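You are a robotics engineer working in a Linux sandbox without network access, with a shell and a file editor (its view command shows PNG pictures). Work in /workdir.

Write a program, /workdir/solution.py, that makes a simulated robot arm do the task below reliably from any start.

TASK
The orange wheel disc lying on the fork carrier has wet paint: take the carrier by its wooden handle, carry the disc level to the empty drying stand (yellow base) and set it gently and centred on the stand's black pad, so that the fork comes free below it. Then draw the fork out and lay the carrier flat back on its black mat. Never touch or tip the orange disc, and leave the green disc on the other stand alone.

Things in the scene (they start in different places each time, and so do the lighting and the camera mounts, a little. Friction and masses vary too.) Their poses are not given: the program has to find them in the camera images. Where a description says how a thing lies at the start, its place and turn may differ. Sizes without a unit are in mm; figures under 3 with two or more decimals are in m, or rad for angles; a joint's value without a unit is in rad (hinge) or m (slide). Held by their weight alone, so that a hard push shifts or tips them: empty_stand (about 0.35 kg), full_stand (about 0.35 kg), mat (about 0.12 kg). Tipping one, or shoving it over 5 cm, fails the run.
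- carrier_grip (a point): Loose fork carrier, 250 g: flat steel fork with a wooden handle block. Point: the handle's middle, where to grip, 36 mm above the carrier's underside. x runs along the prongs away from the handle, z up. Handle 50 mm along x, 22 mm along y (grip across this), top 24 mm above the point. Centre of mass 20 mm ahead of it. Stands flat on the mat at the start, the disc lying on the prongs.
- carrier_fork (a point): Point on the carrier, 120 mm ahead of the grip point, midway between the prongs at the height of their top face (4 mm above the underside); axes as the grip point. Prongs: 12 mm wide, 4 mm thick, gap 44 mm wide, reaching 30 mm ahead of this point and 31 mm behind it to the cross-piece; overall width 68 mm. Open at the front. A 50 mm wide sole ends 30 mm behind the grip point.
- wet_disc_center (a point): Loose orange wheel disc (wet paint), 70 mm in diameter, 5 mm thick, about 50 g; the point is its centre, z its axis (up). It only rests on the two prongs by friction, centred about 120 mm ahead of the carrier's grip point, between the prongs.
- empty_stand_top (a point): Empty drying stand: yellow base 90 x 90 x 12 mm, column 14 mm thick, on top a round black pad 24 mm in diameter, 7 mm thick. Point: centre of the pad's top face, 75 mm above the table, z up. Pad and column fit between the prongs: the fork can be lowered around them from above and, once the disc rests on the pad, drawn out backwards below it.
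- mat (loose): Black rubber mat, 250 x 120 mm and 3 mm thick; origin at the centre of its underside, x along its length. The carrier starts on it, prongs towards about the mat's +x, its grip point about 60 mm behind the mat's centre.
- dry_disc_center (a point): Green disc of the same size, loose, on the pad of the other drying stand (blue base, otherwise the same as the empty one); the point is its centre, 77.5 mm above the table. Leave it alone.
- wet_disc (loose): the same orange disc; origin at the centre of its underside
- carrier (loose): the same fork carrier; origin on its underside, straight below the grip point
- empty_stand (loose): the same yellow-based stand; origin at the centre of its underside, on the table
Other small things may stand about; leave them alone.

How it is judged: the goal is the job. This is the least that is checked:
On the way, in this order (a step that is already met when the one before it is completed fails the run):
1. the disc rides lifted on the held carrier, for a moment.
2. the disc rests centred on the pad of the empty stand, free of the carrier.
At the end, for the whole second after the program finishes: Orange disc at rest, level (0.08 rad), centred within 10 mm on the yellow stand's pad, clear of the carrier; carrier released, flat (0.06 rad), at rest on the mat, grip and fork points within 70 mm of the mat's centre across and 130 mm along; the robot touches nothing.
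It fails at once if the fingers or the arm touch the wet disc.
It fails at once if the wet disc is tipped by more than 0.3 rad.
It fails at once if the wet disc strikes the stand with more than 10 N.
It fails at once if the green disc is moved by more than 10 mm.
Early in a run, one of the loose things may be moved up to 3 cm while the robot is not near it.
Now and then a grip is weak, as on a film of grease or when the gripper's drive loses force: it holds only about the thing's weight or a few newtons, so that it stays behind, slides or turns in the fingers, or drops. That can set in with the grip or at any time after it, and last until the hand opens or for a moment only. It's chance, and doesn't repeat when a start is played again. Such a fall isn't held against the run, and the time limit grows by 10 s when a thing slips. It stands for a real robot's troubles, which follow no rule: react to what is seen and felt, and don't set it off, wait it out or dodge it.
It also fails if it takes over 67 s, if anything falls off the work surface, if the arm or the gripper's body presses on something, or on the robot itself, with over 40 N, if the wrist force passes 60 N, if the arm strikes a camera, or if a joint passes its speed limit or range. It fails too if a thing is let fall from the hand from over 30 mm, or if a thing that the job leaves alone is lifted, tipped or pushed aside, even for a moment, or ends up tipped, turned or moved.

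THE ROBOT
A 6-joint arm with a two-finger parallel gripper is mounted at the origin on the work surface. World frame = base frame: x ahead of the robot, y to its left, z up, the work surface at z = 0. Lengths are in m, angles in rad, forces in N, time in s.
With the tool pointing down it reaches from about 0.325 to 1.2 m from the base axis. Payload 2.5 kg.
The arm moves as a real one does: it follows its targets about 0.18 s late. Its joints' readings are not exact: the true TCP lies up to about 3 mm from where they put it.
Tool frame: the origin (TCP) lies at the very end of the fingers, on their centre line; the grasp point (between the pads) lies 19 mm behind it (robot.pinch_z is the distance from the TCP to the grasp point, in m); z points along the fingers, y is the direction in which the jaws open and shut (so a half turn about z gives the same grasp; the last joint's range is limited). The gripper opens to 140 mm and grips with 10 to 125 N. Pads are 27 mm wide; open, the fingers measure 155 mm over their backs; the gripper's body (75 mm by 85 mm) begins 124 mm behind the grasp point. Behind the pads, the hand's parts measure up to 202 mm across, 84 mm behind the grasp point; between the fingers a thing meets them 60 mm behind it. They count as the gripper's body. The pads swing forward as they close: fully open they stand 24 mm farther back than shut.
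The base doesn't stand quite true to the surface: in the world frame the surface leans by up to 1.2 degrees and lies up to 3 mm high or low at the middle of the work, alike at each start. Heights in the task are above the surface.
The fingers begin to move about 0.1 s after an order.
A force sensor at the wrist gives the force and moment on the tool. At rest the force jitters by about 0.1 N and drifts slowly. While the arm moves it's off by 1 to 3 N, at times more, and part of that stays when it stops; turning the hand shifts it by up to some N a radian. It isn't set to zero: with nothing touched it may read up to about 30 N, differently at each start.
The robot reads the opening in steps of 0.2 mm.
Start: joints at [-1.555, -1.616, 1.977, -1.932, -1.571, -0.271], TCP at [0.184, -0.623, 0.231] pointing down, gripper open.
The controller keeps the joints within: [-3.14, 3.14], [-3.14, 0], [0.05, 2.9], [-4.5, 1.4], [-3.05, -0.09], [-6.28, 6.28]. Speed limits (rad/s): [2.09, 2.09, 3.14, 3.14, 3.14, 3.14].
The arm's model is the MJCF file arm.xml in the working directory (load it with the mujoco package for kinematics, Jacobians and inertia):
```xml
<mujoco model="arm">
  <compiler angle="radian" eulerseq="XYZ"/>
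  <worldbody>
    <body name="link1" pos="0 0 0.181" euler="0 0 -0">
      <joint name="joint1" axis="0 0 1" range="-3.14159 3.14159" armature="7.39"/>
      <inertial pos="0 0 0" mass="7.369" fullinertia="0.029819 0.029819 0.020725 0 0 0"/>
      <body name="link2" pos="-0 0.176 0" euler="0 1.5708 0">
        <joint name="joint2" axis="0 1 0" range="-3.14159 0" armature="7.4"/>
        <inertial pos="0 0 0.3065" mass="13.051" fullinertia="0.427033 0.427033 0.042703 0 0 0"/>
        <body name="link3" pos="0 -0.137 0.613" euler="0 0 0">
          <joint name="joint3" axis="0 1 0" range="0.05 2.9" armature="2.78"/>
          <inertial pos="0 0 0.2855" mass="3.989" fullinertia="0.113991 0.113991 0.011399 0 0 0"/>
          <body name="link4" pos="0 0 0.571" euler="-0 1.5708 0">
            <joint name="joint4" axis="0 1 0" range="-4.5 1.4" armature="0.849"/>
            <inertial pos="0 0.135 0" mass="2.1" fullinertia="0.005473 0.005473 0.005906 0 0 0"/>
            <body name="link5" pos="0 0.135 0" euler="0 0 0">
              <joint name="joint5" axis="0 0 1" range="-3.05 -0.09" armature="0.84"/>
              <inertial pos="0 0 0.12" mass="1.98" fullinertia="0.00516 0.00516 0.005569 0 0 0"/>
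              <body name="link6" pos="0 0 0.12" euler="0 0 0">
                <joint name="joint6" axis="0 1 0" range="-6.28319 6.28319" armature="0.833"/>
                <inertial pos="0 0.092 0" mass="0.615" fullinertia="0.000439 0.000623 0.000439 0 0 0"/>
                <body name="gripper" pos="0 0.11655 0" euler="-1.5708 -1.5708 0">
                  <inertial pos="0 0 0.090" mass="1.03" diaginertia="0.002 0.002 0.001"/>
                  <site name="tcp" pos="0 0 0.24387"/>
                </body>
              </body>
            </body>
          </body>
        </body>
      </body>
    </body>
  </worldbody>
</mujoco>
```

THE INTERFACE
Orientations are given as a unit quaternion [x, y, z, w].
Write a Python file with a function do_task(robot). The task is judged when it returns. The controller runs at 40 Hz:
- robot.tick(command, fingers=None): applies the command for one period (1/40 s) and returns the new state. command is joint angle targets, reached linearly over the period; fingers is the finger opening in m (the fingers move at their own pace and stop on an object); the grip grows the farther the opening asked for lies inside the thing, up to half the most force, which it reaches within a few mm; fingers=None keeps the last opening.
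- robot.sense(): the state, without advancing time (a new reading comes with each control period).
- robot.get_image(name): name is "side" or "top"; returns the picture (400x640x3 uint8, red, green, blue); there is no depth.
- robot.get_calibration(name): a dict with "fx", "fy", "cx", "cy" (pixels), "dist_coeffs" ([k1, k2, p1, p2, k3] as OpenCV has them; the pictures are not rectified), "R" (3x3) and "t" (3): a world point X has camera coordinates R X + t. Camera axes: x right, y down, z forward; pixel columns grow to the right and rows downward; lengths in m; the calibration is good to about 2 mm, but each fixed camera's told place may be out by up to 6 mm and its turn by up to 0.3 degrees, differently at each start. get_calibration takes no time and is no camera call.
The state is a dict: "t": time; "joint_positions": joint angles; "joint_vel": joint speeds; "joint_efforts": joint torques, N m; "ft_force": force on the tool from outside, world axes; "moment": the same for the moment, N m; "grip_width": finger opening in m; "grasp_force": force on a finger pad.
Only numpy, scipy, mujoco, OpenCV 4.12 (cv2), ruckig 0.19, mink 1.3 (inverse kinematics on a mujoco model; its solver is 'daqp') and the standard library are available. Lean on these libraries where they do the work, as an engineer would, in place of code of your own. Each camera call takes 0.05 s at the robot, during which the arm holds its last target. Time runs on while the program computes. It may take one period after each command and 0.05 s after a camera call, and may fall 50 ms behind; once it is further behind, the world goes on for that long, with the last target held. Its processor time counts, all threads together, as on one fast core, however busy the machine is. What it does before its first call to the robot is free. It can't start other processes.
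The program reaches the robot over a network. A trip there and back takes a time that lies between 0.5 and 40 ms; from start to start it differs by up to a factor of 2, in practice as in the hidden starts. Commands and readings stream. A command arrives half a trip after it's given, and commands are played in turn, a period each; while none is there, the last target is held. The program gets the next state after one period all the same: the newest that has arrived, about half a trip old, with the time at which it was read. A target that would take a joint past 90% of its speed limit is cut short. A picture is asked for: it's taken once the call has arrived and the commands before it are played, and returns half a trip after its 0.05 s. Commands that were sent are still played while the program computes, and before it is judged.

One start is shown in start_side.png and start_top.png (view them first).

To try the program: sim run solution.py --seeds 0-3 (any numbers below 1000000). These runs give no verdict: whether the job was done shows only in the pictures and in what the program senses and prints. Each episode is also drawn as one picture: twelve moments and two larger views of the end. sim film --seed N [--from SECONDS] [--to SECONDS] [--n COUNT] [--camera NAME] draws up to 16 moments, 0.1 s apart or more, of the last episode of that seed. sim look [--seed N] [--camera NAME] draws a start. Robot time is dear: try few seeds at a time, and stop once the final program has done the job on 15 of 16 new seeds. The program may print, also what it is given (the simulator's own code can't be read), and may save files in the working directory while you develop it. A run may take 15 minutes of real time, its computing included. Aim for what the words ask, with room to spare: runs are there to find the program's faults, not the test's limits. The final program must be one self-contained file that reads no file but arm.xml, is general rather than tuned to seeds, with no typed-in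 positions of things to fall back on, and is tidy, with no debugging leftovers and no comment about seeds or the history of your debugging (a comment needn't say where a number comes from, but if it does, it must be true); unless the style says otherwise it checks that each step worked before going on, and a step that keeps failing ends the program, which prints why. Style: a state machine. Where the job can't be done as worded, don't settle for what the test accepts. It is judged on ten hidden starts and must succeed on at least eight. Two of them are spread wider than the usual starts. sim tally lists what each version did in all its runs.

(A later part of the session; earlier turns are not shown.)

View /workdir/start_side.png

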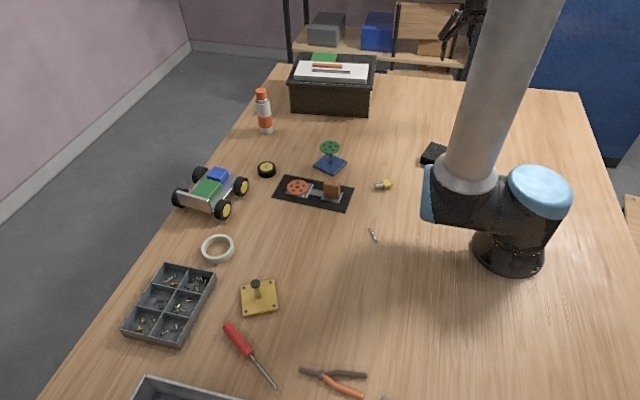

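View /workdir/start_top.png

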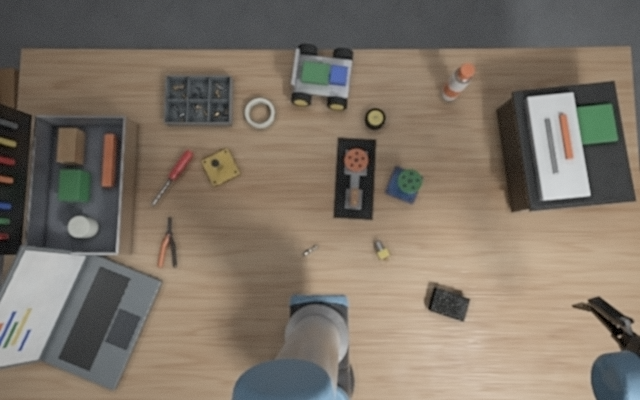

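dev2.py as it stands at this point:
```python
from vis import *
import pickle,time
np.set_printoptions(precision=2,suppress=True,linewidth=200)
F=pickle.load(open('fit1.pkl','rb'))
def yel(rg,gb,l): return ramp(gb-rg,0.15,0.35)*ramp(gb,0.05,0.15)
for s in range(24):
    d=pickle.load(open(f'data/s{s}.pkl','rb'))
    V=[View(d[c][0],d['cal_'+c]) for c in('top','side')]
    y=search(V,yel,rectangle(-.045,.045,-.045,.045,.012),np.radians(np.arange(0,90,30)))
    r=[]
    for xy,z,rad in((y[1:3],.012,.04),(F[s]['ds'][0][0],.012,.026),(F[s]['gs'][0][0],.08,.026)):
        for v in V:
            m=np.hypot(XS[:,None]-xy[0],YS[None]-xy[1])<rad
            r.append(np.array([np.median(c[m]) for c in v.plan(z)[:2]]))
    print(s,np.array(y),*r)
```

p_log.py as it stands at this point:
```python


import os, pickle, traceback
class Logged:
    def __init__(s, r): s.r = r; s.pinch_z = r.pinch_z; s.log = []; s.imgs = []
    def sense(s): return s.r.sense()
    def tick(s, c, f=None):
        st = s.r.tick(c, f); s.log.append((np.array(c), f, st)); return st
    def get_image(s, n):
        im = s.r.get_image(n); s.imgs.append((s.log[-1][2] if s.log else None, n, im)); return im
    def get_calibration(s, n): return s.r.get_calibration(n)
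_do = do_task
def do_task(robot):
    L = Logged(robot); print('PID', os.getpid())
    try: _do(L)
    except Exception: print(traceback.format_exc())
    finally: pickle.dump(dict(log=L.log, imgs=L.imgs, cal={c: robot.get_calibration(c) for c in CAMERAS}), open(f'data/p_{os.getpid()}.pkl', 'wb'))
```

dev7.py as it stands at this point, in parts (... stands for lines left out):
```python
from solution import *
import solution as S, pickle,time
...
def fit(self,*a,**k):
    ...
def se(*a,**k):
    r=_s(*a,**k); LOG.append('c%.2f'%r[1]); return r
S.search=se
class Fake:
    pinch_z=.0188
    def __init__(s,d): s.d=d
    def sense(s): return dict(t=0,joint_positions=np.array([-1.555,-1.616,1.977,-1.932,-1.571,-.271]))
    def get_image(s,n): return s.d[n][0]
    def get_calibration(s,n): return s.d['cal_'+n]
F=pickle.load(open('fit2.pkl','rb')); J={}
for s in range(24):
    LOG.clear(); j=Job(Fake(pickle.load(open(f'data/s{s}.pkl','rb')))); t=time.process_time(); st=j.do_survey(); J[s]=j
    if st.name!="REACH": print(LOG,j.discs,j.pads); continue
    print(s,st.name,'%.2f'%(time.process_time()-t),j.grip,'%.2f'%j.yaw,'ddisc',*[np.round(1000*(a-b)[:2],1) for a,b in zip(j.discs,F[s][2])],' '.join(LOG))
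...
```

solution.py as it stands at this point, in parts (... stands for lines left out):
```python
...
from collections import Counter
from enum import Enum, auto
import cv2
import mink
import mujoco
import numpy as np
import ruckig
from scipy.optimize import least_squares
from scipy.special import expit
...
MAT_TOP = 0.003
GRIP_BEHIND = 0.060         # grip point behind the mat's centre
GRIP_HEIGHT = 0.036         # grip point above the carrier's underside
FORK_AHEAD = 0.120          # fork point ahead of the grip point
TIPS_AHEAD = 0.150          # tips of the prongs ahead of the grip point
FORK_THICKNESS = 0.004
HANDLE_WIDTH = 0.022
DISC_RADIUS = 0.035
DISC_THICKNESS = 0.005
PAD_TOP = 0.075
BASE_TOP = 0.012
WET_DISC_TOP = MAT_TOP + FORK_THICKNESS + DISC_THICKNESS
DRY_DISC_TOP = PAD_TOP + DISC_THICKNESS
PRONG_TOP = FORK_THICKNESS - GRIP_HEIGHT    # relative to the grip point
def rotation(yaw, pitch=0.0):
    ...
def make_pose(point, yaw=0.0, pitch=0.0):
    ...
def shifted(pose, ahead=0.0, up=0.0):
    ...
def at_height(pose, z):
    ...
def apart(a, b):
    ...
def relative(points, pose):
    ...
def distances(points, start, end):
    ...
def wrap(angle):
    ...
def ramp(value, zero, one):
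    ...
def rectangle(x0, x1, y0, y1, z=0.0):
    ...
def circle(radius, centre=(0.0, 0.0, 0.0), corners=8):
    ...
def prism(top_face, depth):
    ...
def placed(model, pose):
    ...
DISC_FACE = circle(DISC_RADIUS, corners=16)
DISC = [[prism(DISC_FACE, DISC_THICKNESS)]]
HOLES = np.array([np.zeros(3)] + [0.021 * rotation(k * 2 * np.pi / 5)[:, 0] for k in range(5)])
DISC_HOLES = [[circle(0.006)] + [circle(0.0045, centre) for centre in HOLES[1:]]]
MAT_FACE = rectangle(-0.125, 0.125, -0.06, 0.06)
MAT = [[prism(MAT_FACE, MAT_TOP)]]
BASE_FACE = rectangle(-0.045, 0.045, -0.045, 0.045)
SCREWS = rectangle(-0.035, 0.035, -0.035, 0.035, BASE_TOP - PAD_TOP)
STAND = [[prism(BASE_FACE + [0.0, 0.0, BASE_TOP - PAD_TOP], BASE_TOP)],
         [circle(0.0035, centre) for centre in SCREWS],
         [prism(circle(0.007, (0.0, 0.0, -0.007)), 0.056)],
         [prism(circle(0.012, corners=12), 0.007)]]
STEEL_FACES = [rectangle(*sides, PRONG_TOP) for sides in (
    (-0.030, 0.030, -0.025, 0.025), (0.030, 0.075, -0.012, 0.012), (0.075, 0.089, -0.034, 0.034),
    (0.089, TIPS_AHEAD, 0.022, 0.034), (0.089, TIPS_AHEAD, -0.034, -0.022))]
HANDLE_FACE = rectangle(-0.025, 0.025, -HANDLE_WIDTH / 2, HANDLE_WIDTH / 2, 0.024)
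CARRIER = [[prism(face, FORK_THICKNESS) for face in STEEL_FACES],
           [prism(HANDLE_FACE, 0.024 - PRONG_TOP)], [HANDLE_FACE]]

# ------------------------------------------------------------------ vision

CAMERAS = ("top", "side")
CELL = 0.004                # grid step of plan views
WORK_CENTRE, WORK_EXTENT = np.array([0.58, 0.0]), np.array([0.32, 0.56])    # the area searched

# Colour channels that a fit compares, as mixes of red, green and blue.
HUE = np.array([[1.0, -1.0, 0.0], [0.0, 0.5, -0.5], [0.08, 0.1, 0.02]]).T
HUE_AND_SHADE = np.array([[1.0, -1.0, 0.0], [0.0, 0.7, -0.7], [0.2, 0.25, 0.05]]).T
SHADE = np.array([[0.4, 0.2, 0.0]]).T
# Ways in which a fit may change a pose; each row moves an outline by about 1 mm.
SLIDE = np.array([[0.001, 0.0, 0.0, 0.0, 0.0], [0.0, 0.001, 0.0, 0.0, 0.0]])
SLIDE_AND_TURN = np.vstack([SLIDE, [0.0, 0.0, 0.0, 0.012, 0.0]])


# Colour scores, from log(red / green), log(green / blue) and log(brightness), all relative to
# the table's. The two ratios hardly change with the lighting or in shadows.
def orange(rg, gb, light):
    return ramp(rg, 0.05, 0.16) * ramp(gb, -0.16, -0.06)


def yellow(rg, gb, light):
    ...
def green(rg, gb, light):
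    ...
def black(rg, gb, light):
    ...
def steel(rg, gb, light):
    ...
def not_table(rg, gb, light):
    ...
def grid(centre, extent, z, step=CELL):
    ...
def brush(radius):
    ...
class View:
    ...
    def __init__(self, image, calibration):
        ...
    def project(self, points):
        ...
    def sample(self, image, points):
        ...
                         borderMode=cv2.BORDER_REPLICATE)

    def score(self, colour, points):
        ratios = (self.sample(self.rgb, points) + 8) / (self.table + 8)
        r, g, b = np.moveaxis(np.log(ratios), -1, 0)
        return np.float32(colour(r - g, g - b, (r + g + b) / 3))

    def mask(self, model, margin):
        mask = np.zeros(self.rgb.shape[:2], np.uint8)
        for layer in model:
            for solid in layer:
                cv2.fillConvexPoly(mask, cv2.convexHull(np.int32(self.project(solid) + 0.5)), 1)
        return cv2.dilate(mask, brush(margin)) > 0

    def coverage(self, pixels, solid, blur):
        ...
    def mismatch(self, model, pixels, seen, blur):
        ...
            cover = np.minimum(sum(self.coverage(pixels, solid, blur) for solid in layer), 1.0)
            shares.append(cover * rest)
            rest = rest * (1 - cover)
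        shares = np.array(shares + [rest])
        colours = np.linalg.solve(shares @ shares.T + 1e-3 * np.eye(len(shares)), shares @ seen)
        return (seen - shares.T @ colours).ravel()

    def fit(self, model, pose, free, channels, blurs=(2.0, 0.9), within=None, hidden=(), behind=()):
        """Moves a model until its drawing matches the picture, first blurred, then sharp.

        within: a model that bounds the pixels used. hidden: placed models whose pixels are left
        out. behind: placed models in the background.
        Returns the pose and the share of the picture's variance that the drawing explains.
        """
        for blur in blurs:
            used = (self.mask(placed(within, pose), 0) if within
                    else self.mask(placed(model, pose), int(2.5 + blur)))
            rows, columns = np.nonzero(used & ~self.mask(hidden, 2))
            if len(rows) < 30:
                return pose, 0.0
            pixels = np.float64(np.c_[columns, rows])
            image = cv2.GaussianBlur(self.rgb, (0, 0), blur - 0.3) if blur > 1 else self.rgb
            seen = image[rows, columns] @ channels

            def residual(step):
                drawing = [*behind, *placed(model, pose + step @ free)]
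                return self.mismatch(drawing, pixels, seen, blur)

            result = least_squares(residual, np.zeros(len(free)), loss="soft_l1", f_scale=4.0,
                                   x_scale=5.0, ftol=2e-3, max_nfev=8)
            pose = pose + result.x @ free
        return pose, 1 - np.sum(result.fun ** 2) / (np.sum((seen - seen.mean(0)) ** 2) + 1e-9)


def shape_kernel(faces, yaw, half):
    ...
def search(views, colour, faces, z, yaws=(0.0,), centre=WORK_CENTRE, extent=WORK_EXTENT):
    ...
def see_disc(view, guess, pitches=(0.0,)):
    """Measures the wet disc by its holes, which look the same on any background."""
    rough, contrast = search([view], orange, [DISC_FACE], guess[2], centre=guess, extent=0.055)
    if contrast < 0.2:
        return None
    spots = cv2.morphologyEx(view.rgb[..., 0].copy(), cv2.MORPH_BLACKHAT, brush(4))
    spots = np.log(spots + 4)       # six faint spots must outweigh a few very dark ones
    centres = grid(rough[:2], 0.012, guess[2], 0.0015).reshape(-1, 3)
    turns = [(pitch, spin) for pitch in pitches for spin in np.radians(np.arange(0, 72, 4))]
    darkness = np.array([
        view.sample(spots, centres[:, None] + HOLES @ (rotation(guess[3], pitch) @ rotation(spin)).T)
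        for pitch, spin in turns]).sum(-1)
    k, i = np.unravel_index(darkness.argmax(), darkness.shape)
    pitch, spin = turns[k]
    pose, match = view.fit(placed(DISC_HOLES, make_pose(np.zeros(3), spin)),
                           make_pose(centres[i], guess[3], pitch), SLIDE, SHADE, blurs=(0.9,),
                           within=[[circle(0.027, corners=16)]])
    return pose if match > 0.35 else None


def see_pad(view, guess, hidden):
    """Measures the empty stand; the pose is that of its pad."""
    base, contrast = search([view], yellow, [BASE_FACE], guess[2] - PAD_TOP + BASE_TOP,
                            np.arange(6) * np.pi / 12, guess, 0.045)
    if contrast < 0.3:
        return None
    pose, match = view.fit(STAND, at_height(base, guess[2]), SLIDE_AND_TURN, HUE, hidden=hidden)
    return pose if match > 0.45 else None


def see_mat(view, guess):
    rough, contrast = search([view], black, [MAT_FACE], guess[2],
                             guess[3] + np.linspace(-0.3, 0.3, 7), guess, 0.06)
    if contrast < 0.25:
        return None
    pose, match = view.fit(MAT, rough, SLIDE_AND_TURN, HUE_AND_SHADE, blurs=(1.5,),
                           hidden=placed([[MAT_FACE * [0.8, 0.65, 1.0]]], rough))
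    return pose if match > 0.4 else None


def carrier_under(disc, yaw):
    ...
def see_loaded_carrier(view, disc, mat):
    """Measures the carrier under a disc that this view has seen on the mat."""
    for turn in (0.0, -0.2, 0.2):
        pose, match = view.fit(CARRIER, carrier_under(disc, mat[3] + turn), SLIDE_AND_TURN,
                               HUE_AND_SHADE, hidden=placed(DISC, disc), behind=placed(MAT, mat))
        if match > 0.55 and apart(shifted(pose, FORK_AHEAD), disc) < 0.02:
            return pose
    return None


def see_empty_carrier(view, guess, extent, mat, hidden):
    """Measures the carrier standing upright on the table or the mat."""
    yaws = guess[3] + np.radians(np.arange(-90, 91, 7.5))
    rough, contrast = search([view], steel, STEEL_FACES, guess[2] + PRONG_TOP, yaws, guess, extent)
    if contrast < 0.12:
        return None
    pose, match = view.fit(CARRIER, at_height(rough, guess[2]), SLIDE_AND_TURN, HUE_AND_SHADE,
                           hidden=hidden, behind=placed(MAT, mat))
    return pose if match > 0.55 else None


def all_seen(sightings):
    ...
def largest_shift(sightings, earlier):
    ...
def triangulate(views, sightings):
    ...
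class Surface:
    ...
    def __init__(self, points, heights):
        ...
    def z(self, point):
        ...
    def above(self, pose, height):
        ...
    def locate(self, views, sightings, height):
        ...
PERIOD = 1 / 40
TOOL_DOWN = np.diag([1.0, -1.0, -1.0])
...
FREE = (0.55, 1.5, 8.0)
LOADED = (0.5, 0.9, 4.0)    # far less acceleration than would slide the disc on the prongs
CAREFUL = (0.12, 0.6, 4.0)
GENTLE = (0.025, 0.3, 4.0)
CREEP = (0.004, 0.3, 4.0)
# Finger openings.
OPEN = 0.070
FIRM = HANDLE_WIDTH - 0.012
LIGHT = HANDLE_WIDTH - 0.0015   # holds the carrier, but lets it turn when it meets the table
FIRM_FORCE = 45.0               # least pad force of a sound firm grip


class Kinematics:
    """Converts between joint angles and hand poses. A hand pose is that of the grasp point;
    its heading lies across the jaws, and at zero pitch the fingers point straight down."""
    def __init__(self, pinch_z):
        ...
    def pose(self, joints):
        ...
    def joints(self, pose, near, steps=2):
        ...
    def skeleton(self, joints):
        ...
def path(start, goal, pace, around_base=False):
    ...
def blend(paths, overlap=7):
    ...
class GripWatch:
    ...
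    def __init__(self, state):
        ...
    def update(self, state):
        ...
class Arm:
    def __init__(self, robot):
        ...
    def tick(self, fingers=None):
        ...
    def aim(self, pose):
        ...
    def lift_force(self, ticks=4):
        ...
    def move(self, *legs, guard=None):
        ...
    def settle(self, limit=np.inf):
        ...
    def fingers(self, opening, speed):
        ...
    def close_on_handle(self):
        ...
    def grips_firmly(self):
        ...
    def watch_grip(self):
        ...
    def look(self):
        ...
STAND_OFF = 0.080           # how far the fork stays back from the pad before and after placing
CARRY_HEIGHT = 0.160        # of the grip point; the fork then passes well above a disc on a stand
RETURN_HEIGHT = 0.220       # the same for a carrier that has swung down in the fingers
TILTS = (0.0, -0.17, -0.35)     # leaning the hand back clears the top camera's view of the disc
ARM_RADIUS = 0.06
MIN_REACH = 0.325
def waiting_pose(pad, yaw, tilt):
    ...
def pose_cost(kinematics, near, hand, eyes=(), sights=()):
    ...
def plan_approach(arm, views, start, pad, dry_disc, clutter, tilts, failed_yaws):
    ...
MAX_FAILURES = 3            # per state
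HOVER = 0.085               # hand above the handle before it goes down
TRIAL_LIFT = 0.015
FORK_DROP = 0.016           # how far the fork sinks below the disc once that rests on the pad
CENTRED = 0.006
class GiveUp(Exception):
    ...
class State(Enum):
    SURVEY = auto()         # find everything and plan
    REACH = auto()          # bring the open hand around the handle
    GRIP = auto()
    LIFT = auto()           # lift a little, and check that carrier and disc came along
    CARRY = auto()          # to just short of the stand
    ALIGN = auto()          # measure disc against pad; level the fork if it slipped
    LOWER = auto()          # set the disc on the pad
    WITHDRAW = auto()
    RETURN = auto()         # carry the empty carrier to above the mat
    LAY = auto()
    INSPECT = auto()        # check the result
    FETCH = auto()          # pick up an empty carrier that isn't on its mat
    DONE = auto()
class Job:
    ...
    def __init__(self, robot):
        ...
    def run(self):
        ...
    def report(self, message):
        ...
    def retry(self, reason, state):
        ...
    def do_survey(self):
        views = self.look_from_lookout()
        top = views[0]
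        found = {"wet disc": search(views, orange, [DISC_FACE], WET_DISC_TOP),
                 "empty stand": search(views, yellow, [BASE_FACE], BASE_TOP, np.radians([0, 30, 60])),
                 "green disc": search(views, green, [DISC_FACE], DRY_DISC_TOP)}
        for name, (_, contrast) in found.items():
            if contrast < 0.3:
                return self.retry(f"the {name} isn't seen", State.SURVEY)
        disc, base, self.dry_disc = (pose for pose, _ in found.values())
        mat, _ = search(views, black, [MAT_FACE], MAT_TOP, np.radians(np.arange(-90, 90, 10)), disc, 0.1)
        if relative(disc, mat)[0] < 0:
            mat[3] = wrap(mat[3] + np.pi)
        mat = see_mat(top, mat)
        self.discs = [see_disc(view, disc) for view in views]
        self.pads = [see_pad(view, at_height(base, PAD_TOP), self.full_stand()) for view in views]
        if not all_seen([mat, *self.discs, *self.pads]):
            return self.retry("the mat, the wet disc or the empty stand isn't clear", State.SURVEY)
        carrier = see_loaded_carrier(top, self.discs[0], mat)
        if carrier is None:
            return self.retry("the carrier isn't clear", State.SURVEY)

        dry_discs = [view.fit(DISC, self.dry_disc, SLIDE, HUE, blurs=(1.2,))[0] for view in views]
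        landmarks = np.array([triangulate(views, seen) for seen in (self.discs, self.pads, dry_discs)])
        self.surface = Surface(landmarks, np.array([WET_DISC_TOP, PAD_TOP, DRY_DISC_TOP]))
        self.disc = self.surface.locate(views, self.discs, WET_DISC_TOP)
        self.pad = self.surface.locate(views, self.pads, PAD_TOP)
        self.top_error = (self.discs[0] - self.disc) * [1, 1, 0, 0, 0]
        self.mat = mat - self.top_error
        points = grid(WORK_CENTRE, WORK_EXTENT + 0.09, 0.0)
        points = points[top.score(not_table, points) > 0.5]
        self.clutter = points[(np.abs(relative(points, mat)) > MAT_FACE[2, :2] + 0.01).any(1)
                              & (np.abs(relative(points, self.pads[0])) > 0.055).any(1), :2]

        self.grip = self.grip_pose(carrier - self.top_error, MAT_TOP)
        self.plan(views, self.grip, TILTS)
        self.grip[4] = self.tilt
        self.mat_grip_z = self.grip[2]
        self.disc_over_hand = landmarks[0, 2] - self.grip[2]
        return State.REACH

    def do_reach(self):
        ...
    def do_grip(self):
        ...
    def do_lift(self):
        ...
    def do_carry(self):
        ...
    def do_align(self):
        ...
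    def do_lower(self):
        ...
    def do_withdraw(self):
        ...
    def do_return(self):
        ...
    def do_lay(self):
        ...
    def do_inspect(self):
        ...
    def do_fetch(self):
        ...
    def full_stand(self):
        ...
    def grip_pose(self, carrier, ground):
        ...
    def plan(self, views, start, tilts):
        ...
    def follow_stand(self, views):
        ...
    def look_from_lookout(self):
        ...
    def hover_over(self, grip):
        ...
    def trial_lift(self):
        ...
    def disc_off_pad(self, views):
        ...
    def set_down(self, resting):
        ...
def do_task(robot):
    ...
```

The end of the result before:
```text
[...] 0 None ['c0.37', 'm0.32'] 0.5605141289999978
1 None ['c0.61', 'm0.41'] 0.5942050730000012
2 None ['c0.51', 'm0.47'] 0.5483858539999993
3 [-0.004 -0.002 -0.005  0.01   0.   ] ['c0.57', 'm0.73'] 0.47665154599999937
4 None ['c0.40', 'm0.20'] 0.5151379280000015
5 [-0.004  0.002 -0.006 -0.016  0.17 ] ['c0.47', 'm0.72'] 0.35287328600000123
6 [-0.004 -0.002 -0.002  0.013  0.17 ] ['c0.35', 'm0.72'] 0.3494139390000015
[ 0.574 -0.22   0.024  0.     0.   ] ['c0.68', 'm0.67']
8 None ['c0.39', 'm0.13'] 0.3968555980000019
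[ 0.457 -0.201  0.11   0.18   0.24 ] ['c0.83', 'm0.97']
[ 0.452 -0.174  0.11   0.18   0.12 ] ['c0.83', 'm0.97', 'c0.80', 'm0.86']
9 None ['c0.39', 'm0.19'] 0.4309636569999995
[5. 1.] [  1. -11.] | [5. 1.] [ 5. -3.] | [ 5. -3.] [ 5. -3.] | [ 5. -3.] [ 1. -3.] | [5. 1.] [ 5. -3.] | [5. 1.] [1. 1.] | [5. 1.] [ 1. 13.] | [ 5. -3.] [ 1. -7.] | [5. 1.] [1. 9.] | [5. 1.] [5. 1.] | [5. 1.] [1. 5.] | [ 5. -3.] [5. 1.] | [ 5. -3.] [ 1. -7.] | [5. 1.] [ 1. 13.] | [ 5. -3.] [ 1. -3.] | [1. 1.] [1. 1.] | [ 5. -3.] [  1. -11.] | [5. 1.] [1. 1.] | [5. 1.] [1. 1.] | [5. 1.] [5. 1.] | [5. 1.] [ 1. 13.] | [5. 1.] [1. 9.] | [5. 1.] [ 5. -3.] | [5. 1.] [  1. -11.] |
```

```bash
cd /workdir; python - <<'E'
s=open('solution.py').read()
s=s.replace("ramp(rg, 0.05, 0.16) * ramp(gb, -0.16, -0.06)","ramp(rg, 0.05, 0.16) * ramp(gb, -0.16, -0.06) * ramp(light, -1.0, -0.55)")
open('solution.py','w').write(s)
E
python - <<'E'
from solution import *
import pickle
F=pickle.load(open('fit2.pkl','rb'))
for s in range(24):
    d=pickle.load(open(f'data/s{s}.pkl','rb'))
    R=[search([View(d[c][0],d['cal_'+c])],orange,[DISC_FACE],.012,centre=F[s][2][i],extent=.055) for i,c in enumerate(CAMERAS)]
    print(*[str(np.round(1000*(r[0]-F[s][2][i])[:2]))+'%.2f'%r[1] for i,r in enumerate(R)],end=' | ')
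E
cat > p_log.py <<'E'


import os, pickle, traceback
np.set_printoptions(precision=4, suppress=True, linewidth=250)
LOG = []
_f = View.fit
def _fit(self, *a, **k):
    r = _f(self, *a, **k); LOG.append('m%.2f' % r[1]); return r
View.fit = _fit
_s = search
def search(*a, **k):
    r = _s(*a, **k); LOG.append('c%.2f' % r[1]); return r
_ls = largest_shift
def largest_shift(a, b):
    LOG.append(str([None if x is None else list(np.round(1000 * (x - y)[:2], 1).tolist()) for x, y in zip(a, b)])); return _ls(a, b)
class Logged:
    def __init__(s, r): s.r = r; s.pinch_z = r.pinch_z; s.log = []; s.imgs = []; s.marks = []; s.f = None; s.n = 0; s.inj = None; s.hold = False
    def sense(s): return s.r.sense()
    def tick(s, c, f=None):
        if f is not None:
            s.f = f
            if f > 0.03: s.hold = False
        g = f
        if s.inj:
            s.n += 1; _, delay, dur, width = s.inj
            if s.n == delay: s.hold = True; print('   INJECT', s.inj, s.log[-1][2]['t'])
            if s.n == delay + dur: s.hold = False; s.inj = None; g = s.f
            if s.hold: g = width
        st = s.r.tick(c, g); s.log.append((np.array(c), g, st)); return st
    def get_image(s, n):
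        im = s.r.get_image(n); s.imgs.append((s.log[-1][2] if s.log else None, n, im)); return im
    def get_calibration(s, n): return s.r.get_calibration(n)
def do_task(robot):
    L = Logged(robot); print('PID', os.getpid()); j = Job(L); inj = list(INJECT)
    def wrapped(name, f):
        def g():
            if inj and inj[0][0] == name: L.inj = inj.pop(0); L.n = 0
            n = len(L.log); t0 = j.arm.state['t']; L.marks.append((name, t0))
            try: return f()
            finally:
                F = np.array([l[2]['ft_force'] for l in L.log[n:]] or [[0, 0, 0]])
                ex = ''
                if name == 'survey': ex = f'{j.grip} yaw {j.yaw:.2f}'
                if name == 'align' and hasattr(j, 'touchdown'): ex = f'{(j.touchdown - j.arm.target)[:3]}'
                if name == 'lay': ex = 'dz %.4f gf %s' % (j.arm.target[2] - j.resting[2], np.round(np.percentile([l[2]['grasp_force'] for l in L.log[n:]], [40, 60]), 1))
                if name == 'inspect' and hasattr(j, 'carrier'): ex = f'{relative(j.carrier, j.mat)} {j.carrier[3] - j.mat[3]:.3f}'
                print(f"   {t0:5.1f} {name} dF {np.linalg.norm(F - F[0], axis=1).max():.0f}", 'SLIP' if j.arm.watch and j.arm.watch.slipped else '', ex, *LOG); LOG.clear()
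        return g
    for st in State:
        n = st.name.lower()
        if n != 'done': setattr(j, 'do_' + n, wrapped(n, getattr(j, 'do_' + n)))
    try: j.run()
    except Exception: print(traceback.format_exc())
    finally: pickle.dump(dict(log=L.log, imgs=L.imgs, marks=L.marks, cal={c: robot.get_calibration(c) for c in CAMERAS}), open(f'data/p_{os.getpid()}.pkl', 'wb'))
E
cat > go.sh <<'E'
cd /workdir; n=$$; (cat solution.py p_log.py; echo "INJECT = [$2]") > dev_run_$n.py
sim run dev_run_$n.py --seeds $1 | tee last_$n.log | grep -v "^  printed\|PID"; cat last_$n.log >> all.log
python - <<P
import re,os
for blk in re.split(r'(?m)^(?=seed \d+:)',open('last_$n.log').read()):
    m=re.match(r'seed (\d+):.*?PID (\d+)',blk,re.S)
    if m and os.path.exists(f'data/p_{m[2]}.pkl'): os.rename(f'data/p_{m[2]}.pkl',f'data/r{m[1]}.pkl')
P
rm dev_run_$n.py last_$n.log
E
echo; bash go.sh 10-13
```

```text
[ 1. -3.]0.74 [1. 1.]0.66 | [1. 1.]0.90 [1. 1.]0.73 | [ 1. -3.]0.81 [ 1. -3.]0.70 | [1. 1.]0.85 [1. 1.]0.82 | [1. 1.]0.88 [1. 1.]0.82 | [1. 1.]0.86 [1. 1.]0.85 | [1. 1.]0.75 [1. 1.]0.70 | [ 1. -3.]0.77 [ 1. -3.]0.63 | [1. 1.]0.80 [1. 1.]0.69 | [1. 1.]0.83 [1. 1.]0.72 | [1. 1.]0.86 [1. 1.]0.77 | [1. 1.]0.87 [1. 1.]0.76 | [1. 1.]0.84 [1. 1.]0.77 | [1. 1.]0.79 [1. 1.]0.74 | [1. 1.]0.85 [1. 1.]0.83 | [1. 1.]0.82 [1. 1.]0.86 | [1. 1.]0.89 [1. 1.]0.78 | [1. 1.]0.80 [1. 1.]0.85 | [1. 1.]0.84 [1. 1.]0.85 | [1. 1.]0.85 [1. 1.]0.76 | [5. 1.]0.70 [1. 5.]0.71 | [5. 1.]0.77 [1. 1.]0.77 | [1. 1.]0.84 [ 5. -3.]0.67 | [1. 1.]0.85 [1. 1.]0.81 | 
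seed 10: ran (30.19 s, 0.96 s of it while the program computed)
  peaks (forces smoothed over 0.04 s; joint_speed as a share of its limit): {'wrist_N': 11.91, 'joint_speed': 0.51}
         0.0 survey dF 0  [0.5125 0.1899 0.043  0.2237 0.    ] yaw 0.37 c0.77 c0.57 c0.67 c0.53 c0.62 m0.95 c0.85 m0.92 c0.77 m0.92 c0.70 m0.78 c0.70 m0.79 m0.85 m0.70 m0.86
         0.0 reach dF 3   c0.80 m0.89 c0.76 m0.94 [[-0.0, 0.3], [-0.1, 0.1]]
         5.9 grip dF 10  
         7.3 lift dF 10   c0.79 m0.89 c0.69 m0.79 c0.76 m0.87
         8.5 carry dF 3  
        11.8 align dF 0  [ 0.077   0.0227 -0.052 ] c0.85 m0.61 c0.77 m0.60 c0.71 m0.70 c0.64 m0.72
        11.8 lower dF 2   c0.84 m0.53 c0.73 m0.58 [[-0.4, -0.8], [-0.5, 0.9]]
        14.8 withdraw dF 1   c0.84 m0.86 c0.74 m0.82 [[-0.2, 0.1], [-0.0, 1.8]]
        16.3 return dF 3  
        19.8 lay dF 16  dz 0.0004 gf [47.5 47.5]
     28.4 s INSPECT: done; the disc is 1.9 mm off the pad's centre
        24.3 inspect dF 3  [-0.0635  0.0027] -0.009 c0.84 m0.90 c0.81 m0.84 [[-0.4, 0.3], [-0.2, 1.9]] c0.70 m0.95 c0.41 m0.89
seed 11: ran (28.54 s, 1.23 s of it while the program computed)
  peaks (forces smoothed over 0.04 s; joint_speed as a share of its limit): {'wrist_N': 15.79, 'joint_speed': 0.49}
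         0.0 survey dF 0  [ 0.5046 -0.0713  0.0417  0.0186  0.    ] yaw -0.03 c0.67 c0.57 c0.74 c0.57 c0.73 m0.89 c0.85 m0.85 c0.75 m0.85 c0.66 m0.75 c0.63 m0.72 m0.88 m0.71 m0.64
         0.0 reach dF 3   c0.23 m0.08 c0.77 m0.92 [None, [0.2, 0.5]]
         5.8 grip dF 6  
         7.2 lift dF 9   c0.77 m0.86 c0.65 m0.75 c0.80 m0.82
         8.4 carry dF 2  
        11.2 align dF 0  [ 0.0796 -0.0017 -0.0528] c0.85 m0.74 c0.78 m0.70 c0.68 m0.70 c0.57 m0.71
        11.2 lower dF 2   c0.84 m0.60 c0.74 m0.59 [[-1.4, -0.7], [-0.6, -0.3]]
        14.1 withdraw dF 1   c0.84 m0.93 c0.68 m0.81 [[-1.1, -0.1], [-0.1, -0.0]]
        15.7 return dF 3  
        18.6 lay dF 21  dz 0.0003 gf [45.5 45.6]
     26.8 s INSPECT: done; the disc is 1.1 mm off the pad's centre
        23.2 inspect dF 4  [-0.0632  0.0003] -0.001 c0.85 m0.98 c0.82 m0.89 [[-1.1, 0.1], [-0.1, 0.3]] c0.82 m0.90 c0.64 m0.86
seed 12: ran (29.35 s, 0.97 s of it while the program computed)
  peaks (forces smoothed over 0.04 s; joint_speed as a share of its limit): {'wrist_N': 7.97, 'joint_speed': 0.59}
         0.0 survey dF 0  [ 0.5206  0.0924  0.0415 -0.223   0.    ] yaw 0.37 c0.79 c0.53 c0.88 c0.59 c0.60 m0.96 c0.84 m0.94 c0.79 m0.93 c0.68 m0.84 c0.52 m0.85 m0.85 m0.71 m0.76
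         0.0 reach dF 3   c0.70 m0.35 c0.80 m0.92 [[-0.3, 0.6], [-0.1, -0.1]]
         5.7 grip dF 7  
         7.2 lift dF 9   c0.83 m0.93 c0.68 m0.83 c0.73 m0.93
         8.3 carry dF 3  
        11.4 align dF 0  [ 0.0755  0.026  -0.0533] c0.81 m0.94 c0.76 m0.87 c0.71 m0.81 c0.53 m0.85
        11.4 lower dF 2   c0.81 m0.96 c0.63 m0.90 [[-0.3, -0.3], [-0.7, 0.9]]
        14.4 withdraw dF 1   c0.80 m0.96 c0.65 m0.89 [[-0.3, -0.3], [-0.8, 0.8]]
        16.0 return dF 3  
        19.1 lay dF 11  dz 0.0003 gf [47.9 48. ]
     27.6 s INSPECT: done; the disc is 1.1 mm off the pad's centre
        23.7 inspect dF 3  [-0.0626  0.004 ] -0.012 c0.80 m0.97 c0.68 m0.90 [[-0.2, -0.3], [-0.7, 0.8]] c0.67 m0.97 c0.48 m0.89
seed 13: ran (30.41 s, 1.03 s of it while the program computed)
  peaks (forces smoothed over 0.04 s; joint_speed as a share of its limit): {'wrist_N': 10.71, 'joint_speed': 0.52}
         0.0 survey dF 0  [ 0.4203 -0.2171  0.0432  0.0605  0.    ] yaw 0.10 c0.70 c0.69 c0.82 c0.68 c0.70 m0.92 c0.78 m0.82 c0.74 m0.79 c0.78 m0.69 c0.72 m0.70 m0.89 m0.80 m0.69
         0.0 reach dF 3   c0.86 m0.97 c0.78 m0.88 [[0.4, 0.4], [0.6, 0.3]]
         5.1 grip dF 10  
         6.6 lift dF 11   c0.79 m0.86 c0.77 m0.71 c0.76 m0.87
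         7.7 carry dF 3  
     11.0 s ALIGN: the disc and the pad aren't both clear in both views; back to CARRY
        11.0 align dF 0   c0.78 m0.60 c0.86 m0.74 c0.77 m0.26 c0.76 m0.54
        11.0 carry dF 1  
        12.9 align dF 0  [ 0.0768  0.0326 -0.0458] c0.82 m0.97 c0.85 m0.96 c0.77 m0.49 c0.74 m0.65
        12.9 lower dF 2   c0.83 m0.92 c0.81 m0.95 [[-1.0, -1.4], [-0.2, 2.0]]
        15.9 withdraw dF 1   c0.78 m0.96 c0.83 m0.96 [[-1.0, -1.3], [-0.2, 2.1]]
        17.5 return dF 4  
        20.8 lay dF 14  dz 0.0004 gf [42.7 42.7]
     28.7 s INSPECT: done; the disc is 2.1 mm off the pad's centre
        25.4 inspect dF 3  [-0.0636  0.0019] -0.006 c0.80 m0.96 c0.84 m0.96 [[-1.0, -1.3], [-0.2, 2.0]] c0.79 m0.91 c0.60 m0.89
seed 10 drawn, picture: /workdir/pics/film_40_10.png
seed 11 drawn, picture: /workdir/pics/film_40_11.png
seed 12 drawn, picture: /workdir/pics/film_40_12.png
seed 13 drawn, picture: /workdir/pics/film_40_13.png
4 run
```

```bash
cd /workdir; cat > crop.py <<'E'
import pickle,cv2,sys,numpy as np
from solution import *
K=Kinematics(.0188)
def crops(s,mark,k=0,ahead=.15,w=45,z=5):
    d=pickle.load(open(f'data/r{s}.pkl','rb')); t=[m[1] for m in d['marks'] if m[0]==mark][k]
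    I=[i for i in d['imgs'] if i[0] and i[0]['t']>=t][:2]; T=[]
    for st,c,im in I:
        v=View(im,d['cal'][c]); u=np.int32(v.project(shifted(K.pose(st['joint_positions']),ahead,-.06)[:3]))+100
        T.append(cv2.resize(np.pad(im,((100,100),(100,100),(0,0)))[u[1]-w:u[1]+w,u[0]-w:u[0]+w,::-1],None,fx=z,fy=z,interpolation=cv2.INTER_CUBIC))
    return np.hstack(T)
if __name__=='__main__':
    A=[crops(*a) for a in eval(sys.argv[1])]
    cv2.imwrite('z1.png',np.vstack([np.hstack(A[i:i+2]) for i in range(0,len(A),2)]))
E
python crop.py "[(13,'align',0),(13,'align',1),(10,'align'),(10,'lower'),(11,'align'),(11,'lower')]"
```

View /workdir/z1.png

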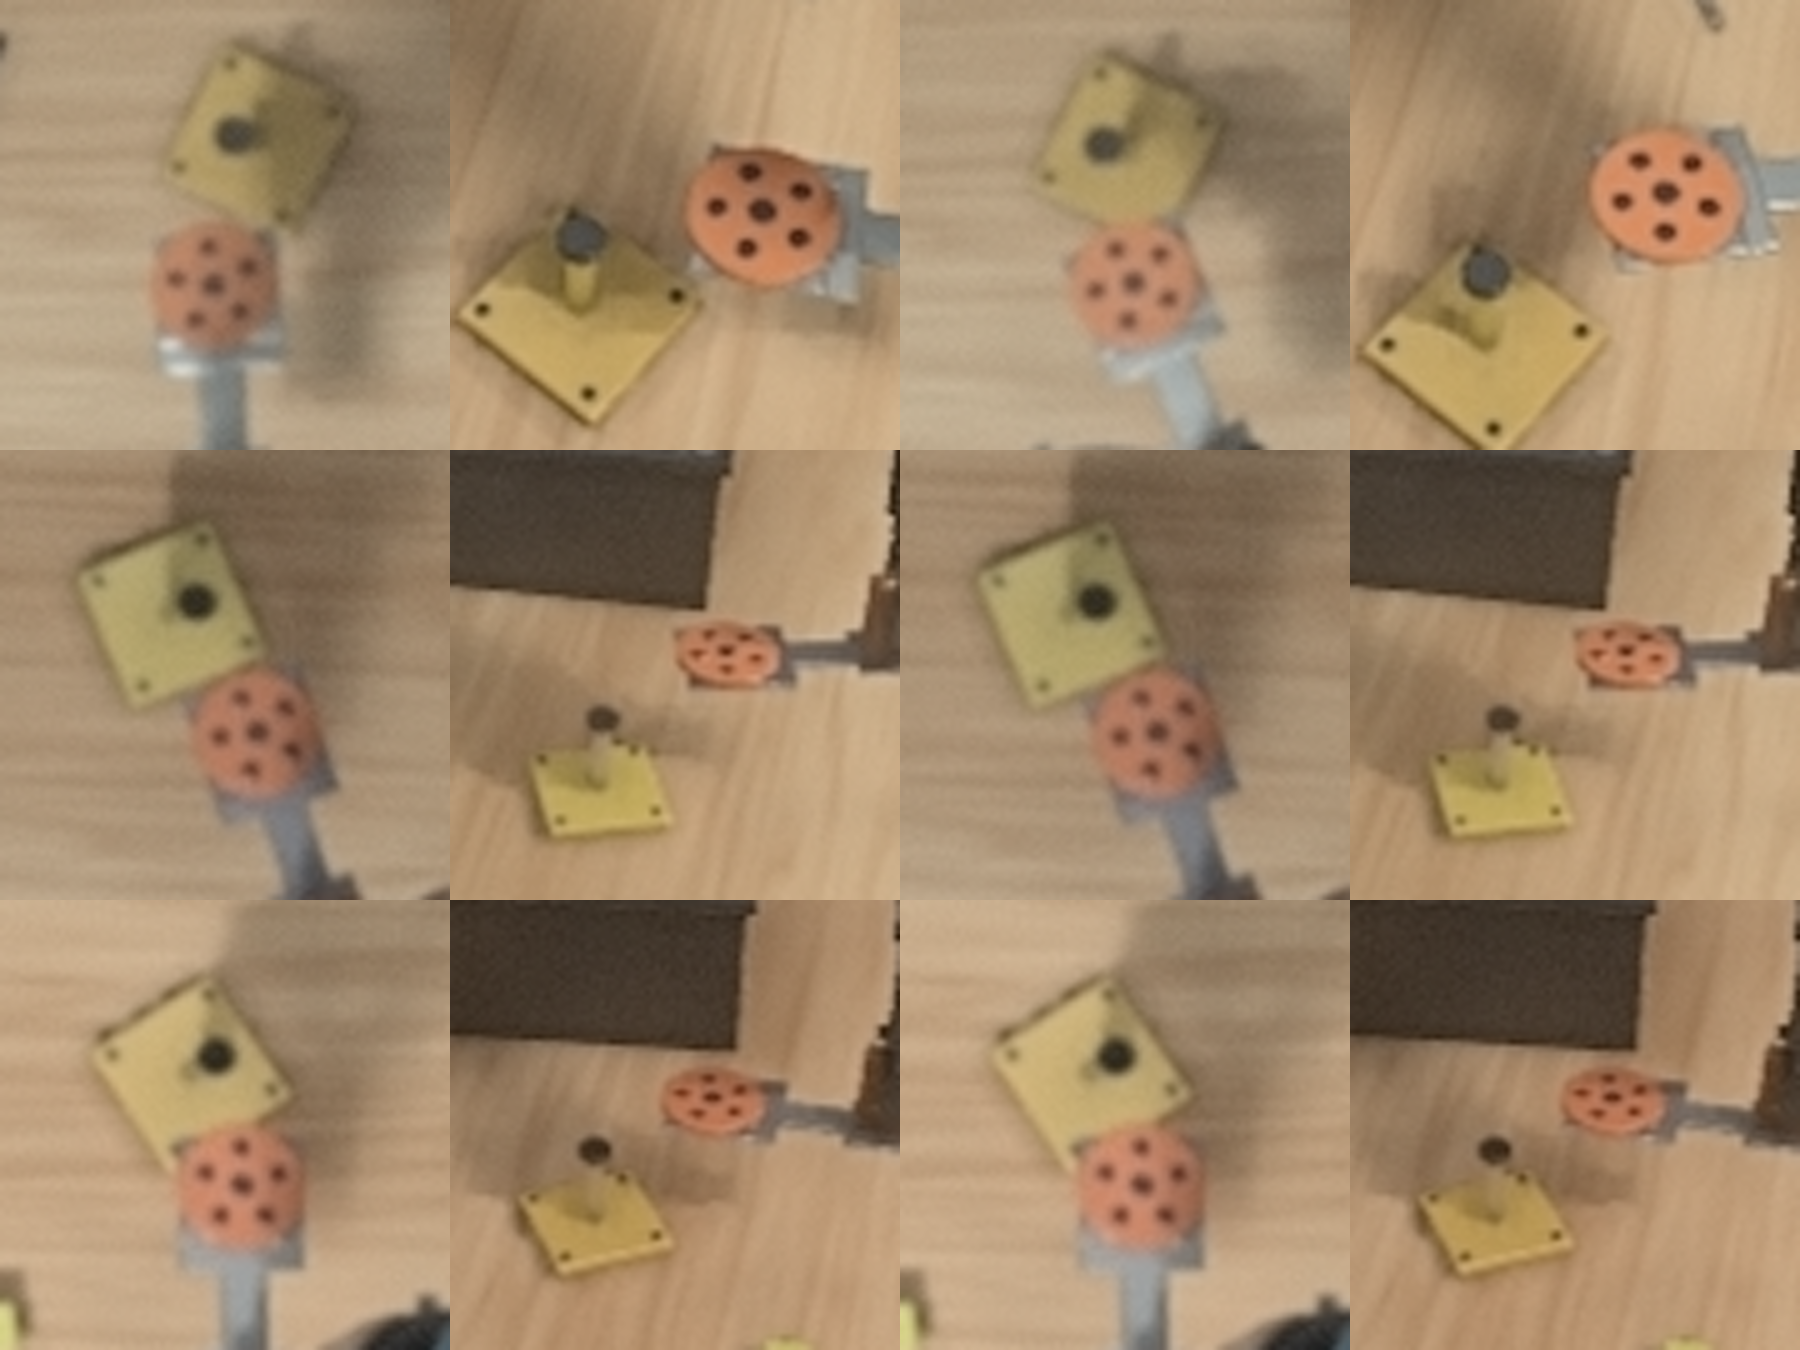

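```bash
cd /workdir; cp solution.py old_solution.py; python - <<'E'
s=open('solution.py').read()
def rep(a,b):
    global s
    assert s.count(a)==1,(a,s.count(a)); s=s.replace(a,b)
rep('''# Colour channels that a fit compares, as mixes of red, green and blue.
HUE = np.array([[1.0, -1.0, 0.0], [0.0, 0.5, -0.5], [0.08, 0.1, 0.02]]).T
HUE_AND_SHADE = np.array([[1.0, -1.0, 0.0], [0.0, 0.7, -0.7], [0.2, 0.25, 0.05]]).T
SHADE = np.array([[0.4, 0.2, 0.0]]).T
''','')
rep('''    def mask(self, model, margin):''','''    # The next three give pictures for fits, scaled so that their noise is about 1.
    def colours(self):
        return cv2.transform(self.rgb, np.array([[1.0, -1.0, 0.0], [0.0, 0.7, -0.7], [0.2, 0.25, 0.05]]))

    def spots(self, size):
        """How much darker than their surroundings spots below a size in pixels are."""
        shade = np.uint8(cv2.transform(self.rgb, np.array([[0.6, 0.4, 0.0]])))
        around = cv2.morphologyEx(shade, cv2.MORPH_CLOSE, np.ones((size, size), np.uint8))
        return 70 * np.float32(around - shade) / (np.float32(around) + 8)

    def hues_and_spots(self):
        """Hardly changed by shadows."""
        hues = cv2.transform(cv2.log(self.rgb + 20), np.array([[90.0, -90.0, 0.0], [0.0, 70.0, -70.0]]))
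        return np.dstack([hues, self.spots(17)])

    def mask(self, model, margin):''')
rep('def fit(self, model, pose, free, channels, blurs','def fit(self, picture, model, pose, free, blurs')
rep('''            image = cv2.GaussianBlur(self.rgb, (0, 0), blur - 0.3) if blur > 1 else self.rgb
            seen = image[rows, columns] @ channels
''','''            blurred = cv2.GaussianBlur(picture, (0, 0), blur - 0.3) if blur > 1 else picture
            seen = np.float64(blurred[rows, columns]).reshape(len(rows), -1)
''')
rep('''    spots = cv2.morphologyEx(view.rgb[..., 0].copy(), cv2.MORPH_BLACKHAT, brush(4))
    spots = np.log(spots + 4)       # six faint spots must outweigh a few very dark ones
''','''    spots = view.spots(7)
''')
rep('''    darkness = np.array([
        view.sample(spots, centres[:, None] + HOLES @ (rotation(guess[3], pitch) @ rotation(spin)).T)
        for pitch, spin in turns]).sum(-1)
''','''    holes = np.array([HOLES @ (rotation(guess[3], pitch) @ rotation(spin)).T for pitch, spin in turns])
    # Summing logarithms lets six faint spots outweigh a few very dark ones.
    darkness = np.array([np.log(view.sample(spots, centres[:, None] + h) + 2).sum(-1) for h in holes])
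''')
rep("grid(rough[:2], 0.012,","grid(rough[:2], 0.009,")
rep('''view.fit(placed(DISC_HOLES, make_pose(np.zeros(3), spin)),
                           make_pose(centres[i], guess[3], pitch), SLIDE, SHADE, blurs=(0.9,),''','''view.fit(spots, placed(DISC_HOLES, make_pose(np.zeros(3), spin)),
                           make_pose(centres[i], guess[3], pitch), SLIDE, blurs=(0.9,),''')
rep('''view.fit(STAND, at_height(base, guess[2]), SLIDE_AND_TURN, HUE, hidden=hidden)''','''view.fit(view.hues_and_spots(), STAND, at_height(base, guess[2]), SLIDE_AND_TURN,
                           blurs=(1.8, 0.9), hidden=hidden)''')
rep("view.fit(MAT, rough, SLIDE_AND_TURN, HUE_AND_SHADE, blurs","view.fit(view.colours(), MAT, rough, SLIDE_AND_TURN, blurs")
rep('''view.fit(CARRIER, carrier_under(disc, mat[3] + turn), SLIDE_AND_TURN,
                               HUE_AND_SHADE, hidden''','''view.fit(view.colours(), CARRIER, carrier_under(disc, mat[3] + turn),
                               SLIDE_AND_TURN, hidden''')
rep("view.fit(CARRIER, at_height(rough, guess[2]), SLIDE_AND_TURN, HUE_AND_SHADE,","view.fit(view.colours(), CARRIER, at_height(rough, guess[2]), SLIDE_AND_TURN,")
rep("[view.fit(DISC, self.dry_disc, SLIDE, HUE, blurs=(1.2,))[0] for view in views]","[view.fit(view.colours(), DISC, self.dry_disc, SLIDE, blurs=(1.2,))[0]\n                     for view in views]")
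rep("HANDLE_WIDTH - 0.0015 ","HANDLE_WIDTH - 0.0006 ")
open('solution.py','w').write(s)
E
cat > dev8.py <<'E'
import pickle,time,numpy as np,solution as N,old_solution as O
np.set_printoptions(precision=1,suppress=True,linewidth=220)
LOG=[]
for M in (N,O):
    def mk(f):
        def fit(self,*a,**k):
            r=f(self,*a,**k); LOG.append('%.2f'%r[1]); return r
        return fit
    M.View.fit=mk(M.View.fit)
K=N.Kinematics(.0188)
for s in (10,11,12,13):
    d=pickle.load(open(f'data/r{s}.pkl','rb')); I=d['imgs']
    for M in (O,N):
        for ci,c in enumerate(N.CAMERAS):
            V=[M.View(i[2],d['cal'][c]) for i in I[ci::2]]; LOG.clear()
            g=M.search([V[0]],M.green,[M.DISC_FACE],.08)[0]; b=M.search([V[2]],M.yellow,[M.BASE_FACE],.012,[0,.5,1])[0]
            hid=M.placed(M.STAND+M.DISC,g); p0=M.see_pad(V[2],M.at_height(b,.075),hid); out=[]; t=time.process_time()
            for k in range(4,len(V)-3):
                h=K.pose(I[2*k][0]['joint_positions']); dd=M.see_disc(V[k],M.shifted(M.make_pose(h,h[3]),.12,-.03))
                p=M.see_pad(V[k],p0,hid+M.placed(M.DISC,dd)+M.placed(M.CARRIER,M.carrier_under(dd,h[3]))); out.append(None if p is None else (p-p0)[:2]*1000)
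            t=time.process_time()-t
            D=[(M.see_disc(v,M.shifted(p0,up=.005))-p0)[:2]*1000 for v in V[-3:]]
            print(s,M.__name__[:3],c,*out,'|',*D,' '.join(LOG),'%.2f'%t)
E
OMP_NUM_THREADS=1 python dev8.py; sed -i '/^for s in (0,1,2,3/,$d' dev7.py; sed -i "s/'ddisc',/'dpad',*[np.round(1000*(a-b)[:2],1) for a,b in zip(j.pads,F[s][3])],'ddisc',/; s/,j.grip,'%.2f'%j.yaw//" dev7.py;  OMP_NUM_THREADS=1 python dev7.py
```

```text
10 old top [0.  0.4] | [-0.5 -0.2] [-0.3  0.5] [-0.5  0.8] 0.79 0.61 0.69 0.56 0.86 0.90 0.23
0 REACH 0.85 dpad [ 0.7 -0.4] [0.1 1.1] ddisc [-0.  -0.1] [-0.   0.1] c0.61 c0.63 c0.78 c0.57 c0.60 m0.97 c0.75 m0.93 c0.65 m0.87 c0.79 m0.79 c0.80 m0.61 m0.79 m0.64 m0.74
1 REACH 0.85 dpad [ 0.3 -1.2] [0.1 0.2] ddisc [-0.   0.1] [-0.1  0.3] c0.76 c0.69 c0.80 c0.63 c0.62 m0.94 c0.90 m0.95 c0.74 m0.86 c0.83 m0.56 c0.77 m0.78 m0.92 m0.60 m0.51
2 REACH 0.89 dpad [0.8 0.3] [0.3 0.6] ddisc [0.1 0. ] [0.1 0.2] c0.68 c0.67 c0.76 c0.60 c0.62 m0.94 c0.81 m0.95 c0.71 m0.89 c0.75 m0.65 c0.69 m0.52 m0.91 m0.61 m0.76
3 REACH 0.83 dpad [ 0.6 -0.1] [1.9 2.2] ddisc [-0.1  0. ] [-0.1 -0.1] c0.83 c0.57 c0.85 c0.56 c0.64 m0.97 c0.86 m0.96 c0.83 m0.90 c0.60 m0.55 c0.67 m0.56 m0.90 m0.61 m0.55
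4 REACH 0.98 dpad [0.6 1. ] [0.5 2.8] ddisc [-0.   0.2] [-0.   0.1] c0.80 c0.59 c0.85 c0.60 c0.59 m0.85 c0.88 m0.95 c0.82 m0.93 c0.73 m0.63 c0.75 m0.65 m0.89 m0.56 m0.63
5 REACH 0.82 dpad [ 0.1 -0.7] [0.  0.9] ddisc [-0.1  0.1] [-0.   0.1] c0.83 c0.70 c0.82 c0.61 c0.64 m0.96 c0.85 m0.97 c0.84 m0.95 c0.77 m0.74 c0.68 m0.69 m0.81 m0.64 m0.70
6 REACH 0.82 dpad [0.7 0.3] [-0.  2.] ddisc [-0.  0.] [-0.1  0. ] c0.70 c0.69 c0.84 c0.56 c0.54 m0.94 c0.76 m0.96 c0.69 m0.86 c0.82 m0.78 c0.75 m0.57 m0.80 m0.68 m0.58
7 REACH 1.04 dpad [0.2 0.8] [0.  1.4] ddisc [ 0.  -0.1] [-0.1  0.1] c0.69 c0.70 c0.85 c0.60 c0.58 m0.96 c0.76 m0.94 c0.64 m0.90 c0.78 m0.77 c0.72 m0.63 m0.83 m0.57 m0.61
8 REACH 0.93 dpad [0.7 0. ] [1.4 2. ] ddisc [0. 0.] [-0.1  0. ] c0.72 c0.62 c0.84 c0.62 c0.60 m0.97 c0.79 m0.93 c0.69 m0.90 c0.82 m0.63 c0.60 m0.66 m0.87 m0.65 m0.65
9 REACH 0.89 dpad [0.  0.5] [-0.2  1.5] ddisc [-0.1 -0. ] [ 0.1 -0. ] c0.72 c0.56 c0.65 c0.50 c0.59 m0.97 c0.82 m0.95 c0.72 m0.95 c0.76 m0.75 c0.65 m0.53 m0.80 m0.71 m0.61
10 REACH 0.86 dpad [0.6 0.1] [1.2 2.4] ddisc [-0.   0.1] [0.  0.1] c0.78 c0.57 c0.67 c0.53 c0.62 m0.95 c0.85 m0.95 c0.77 m0.94 c0.70 m0.67 c0.69 m0.66 m0.85 m0.59 m0.81
11 REACH 0.86 dpad [-0.1 -0.1] [0.7 2.2] ddisc [0.1 0.2] [0.1 0.1] c0.68 c0.57 c0.74 c0.57 c0.73 m0.89 c0.85 m0.96 c0.76 m0.92 c0.66 m0.65 c0.63 m0.59 m0.88 m0.57 m0.54
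12 REACH 0.95 dpad [ 0.3 -0.8] [0.6 0.4] ddisc [-0. -0.] [-0.  0.] c0.79 c0.53 c0.88 c0.59 c0.60 m0.96 c0.84 m0.95 c0.79 m0.93 c0.68 m0.74 c0.52 m0.70 m0.85 m0.61 m0.64
13 REACH 0.93 dpad [ 0.7 -0.4] [0.  0.8] ddisc [0.  0.1] [0.2 0.2] c0.70 c0.69 c0.82 c0.68 c0.70 m0.92 c0.78 m0.95 c0.74 m0.87 c0.78 m0.55 c0.72 m0.52 m0.89 m0.76 m0.54
14 REACH 0.86 dpad [-0.  -1.4] [-0.3 -0.7] ddisc [ 0.2 -0. ] [ 0.1 -0.1] c0.72 c0.59 c0.88 c0.53 c0.59 m0.94 c0.86 m0.92 c0.81 m0.88 c0.76 m0.79 c0.62 m0.70 m0.79 m0.67 m0.61
15 REACH 0.85 dpad [-0.2 -0.9] [0.1 0.5] ddisc [-0.1  0. ] [0. 0.] c0.79 c0.58 c0.85 c0.51 c0.52 m0.97 c0.82 m0.95 c0.83 m0.94 c0.74 m0.80 c0.51 m0.70 m0.84 m0.66 m0.62
16 REACH 0.81 dpad [ 0.8 -1.3] [0.3 0.3] ddisc [0.  0.1] [-0.   0.1] c0.75 c0.70 c0.81 c0.51 c0.63 m0.97 c0.87 m0.95 c0.77 m0.88 c0.75 m0.60 c0.70 m0.64 m0.94 m0.63 m0.53
17 REACH 0.85 dpad [ 0.9 -0.5] [0.3 0.6] ddisc [ 0.  -0.2] [ 0.1 -0.1] c0.69 c0.69 c0.71 c0.56 c0.65 m0.92 c0.80 m0.97 c0.86 m0.95 c0.72 m0.80 c0.66 m0.48 m0.79 m0.67 m0.63
18 REACH 1.07 dpad [-0.6 -0.5] [-1.   1.8] ddisc [-0.  0.] [-0. -0.] c0.84 c0.52 c0.76 c0.60 c0.61 m0.95 c0.81 m0.96 c0.87 m0.93 c0.63 m0.79 c0.50 m0.55 m0.70 m0.75 m0.65
19 REACH 0.79 dpad [ 0.5 -0.1] [0.6 1.8] ddisc [-0.1  0. ] [-0.1 -0. ] c0.76 c0.73 c0.85 c0.50 c0.60 m0.96 c0.84 m0.95 c0.76 m0.93 c0.77 m0.67 c0.67 m0.60 m0.93 m0.66 m0.49
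20 REACH 0.79 dpad [ 1.9 -0.5] [0.9 1.8] ddisc [-0.1 -0. ] [-0.1  0.3] c0.67 c0.70 c0.85 c0.48 c0.40 m0.95 c0.70 m0.96 c0.70 m0.82 c0.75 m0.62 c0.72 m0.54 m0.89 m0.68 m0.53
21 REACH 0.79 dpad [0.2 0.6] [-0.3  2.2] ddisc [-0.1  0.1] [-0.1  0.1] c0.64 c0.71 c0.75 c0.54 c0.57 m0.97 c0.77 m0.96 c0.77 m0.89 c0.81 m0.76 c0.74 m0.59 m0.87 m0.74 m0.56
22 REACH 0.81 dpad [0.5 0.1] [0.3 1.8] ddisc [-0.  -0.1] [-0.1 -0.1] c0.74 c0.73 c0.86 c0.53 c0.58 m0.93 c0.84 m0.97 c0.67 m0.88 c0.78 m0.81 c0.74 m0.60 m0.85 m0.67 m0.58
  0.0 s SURVEY: the mat, the wet disc or the empty stand isn't clear; back to SURVEY
['c0.80', 'c0.55', 'c0.76', 'c0.56', 'c0.58', 'm0.95', 'c0.85', 'm0.97', 'c0.79', 'm0.91', 'c0.65', 'm0.76', 'c0.59', 'm0.42'] [array([ 0.644, -0.074,  0.012,  0.   ,  0.   ]), array([ 0.642, -0.069,  0.012,  0.   ,  0.   ])] [array([0.635, 0.287, 0.075, 1.168, 0.   ]), None]
Traceback (most recent call last):
  File "/workdir/dev8.py", line 20, in <module>
    p=M.see_pad(V[k],p0,hid+M.placed(M.DISC,dd)+M.placed(M.CARRIER,M.carrier_under(dd,h[3]))); out.append(None if p is None else (p-p0)[:2]*1000)
  File "/workdir/old_solution.py", line 305, in see_pad
    base, contrast = search([view], yellow, [BASE_FACE], guess[2] - PAD_TOP + BASE_TOP,
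                                                         ~~~~~^^^
TypeError: 'NoneType' object is not subscriptable
```

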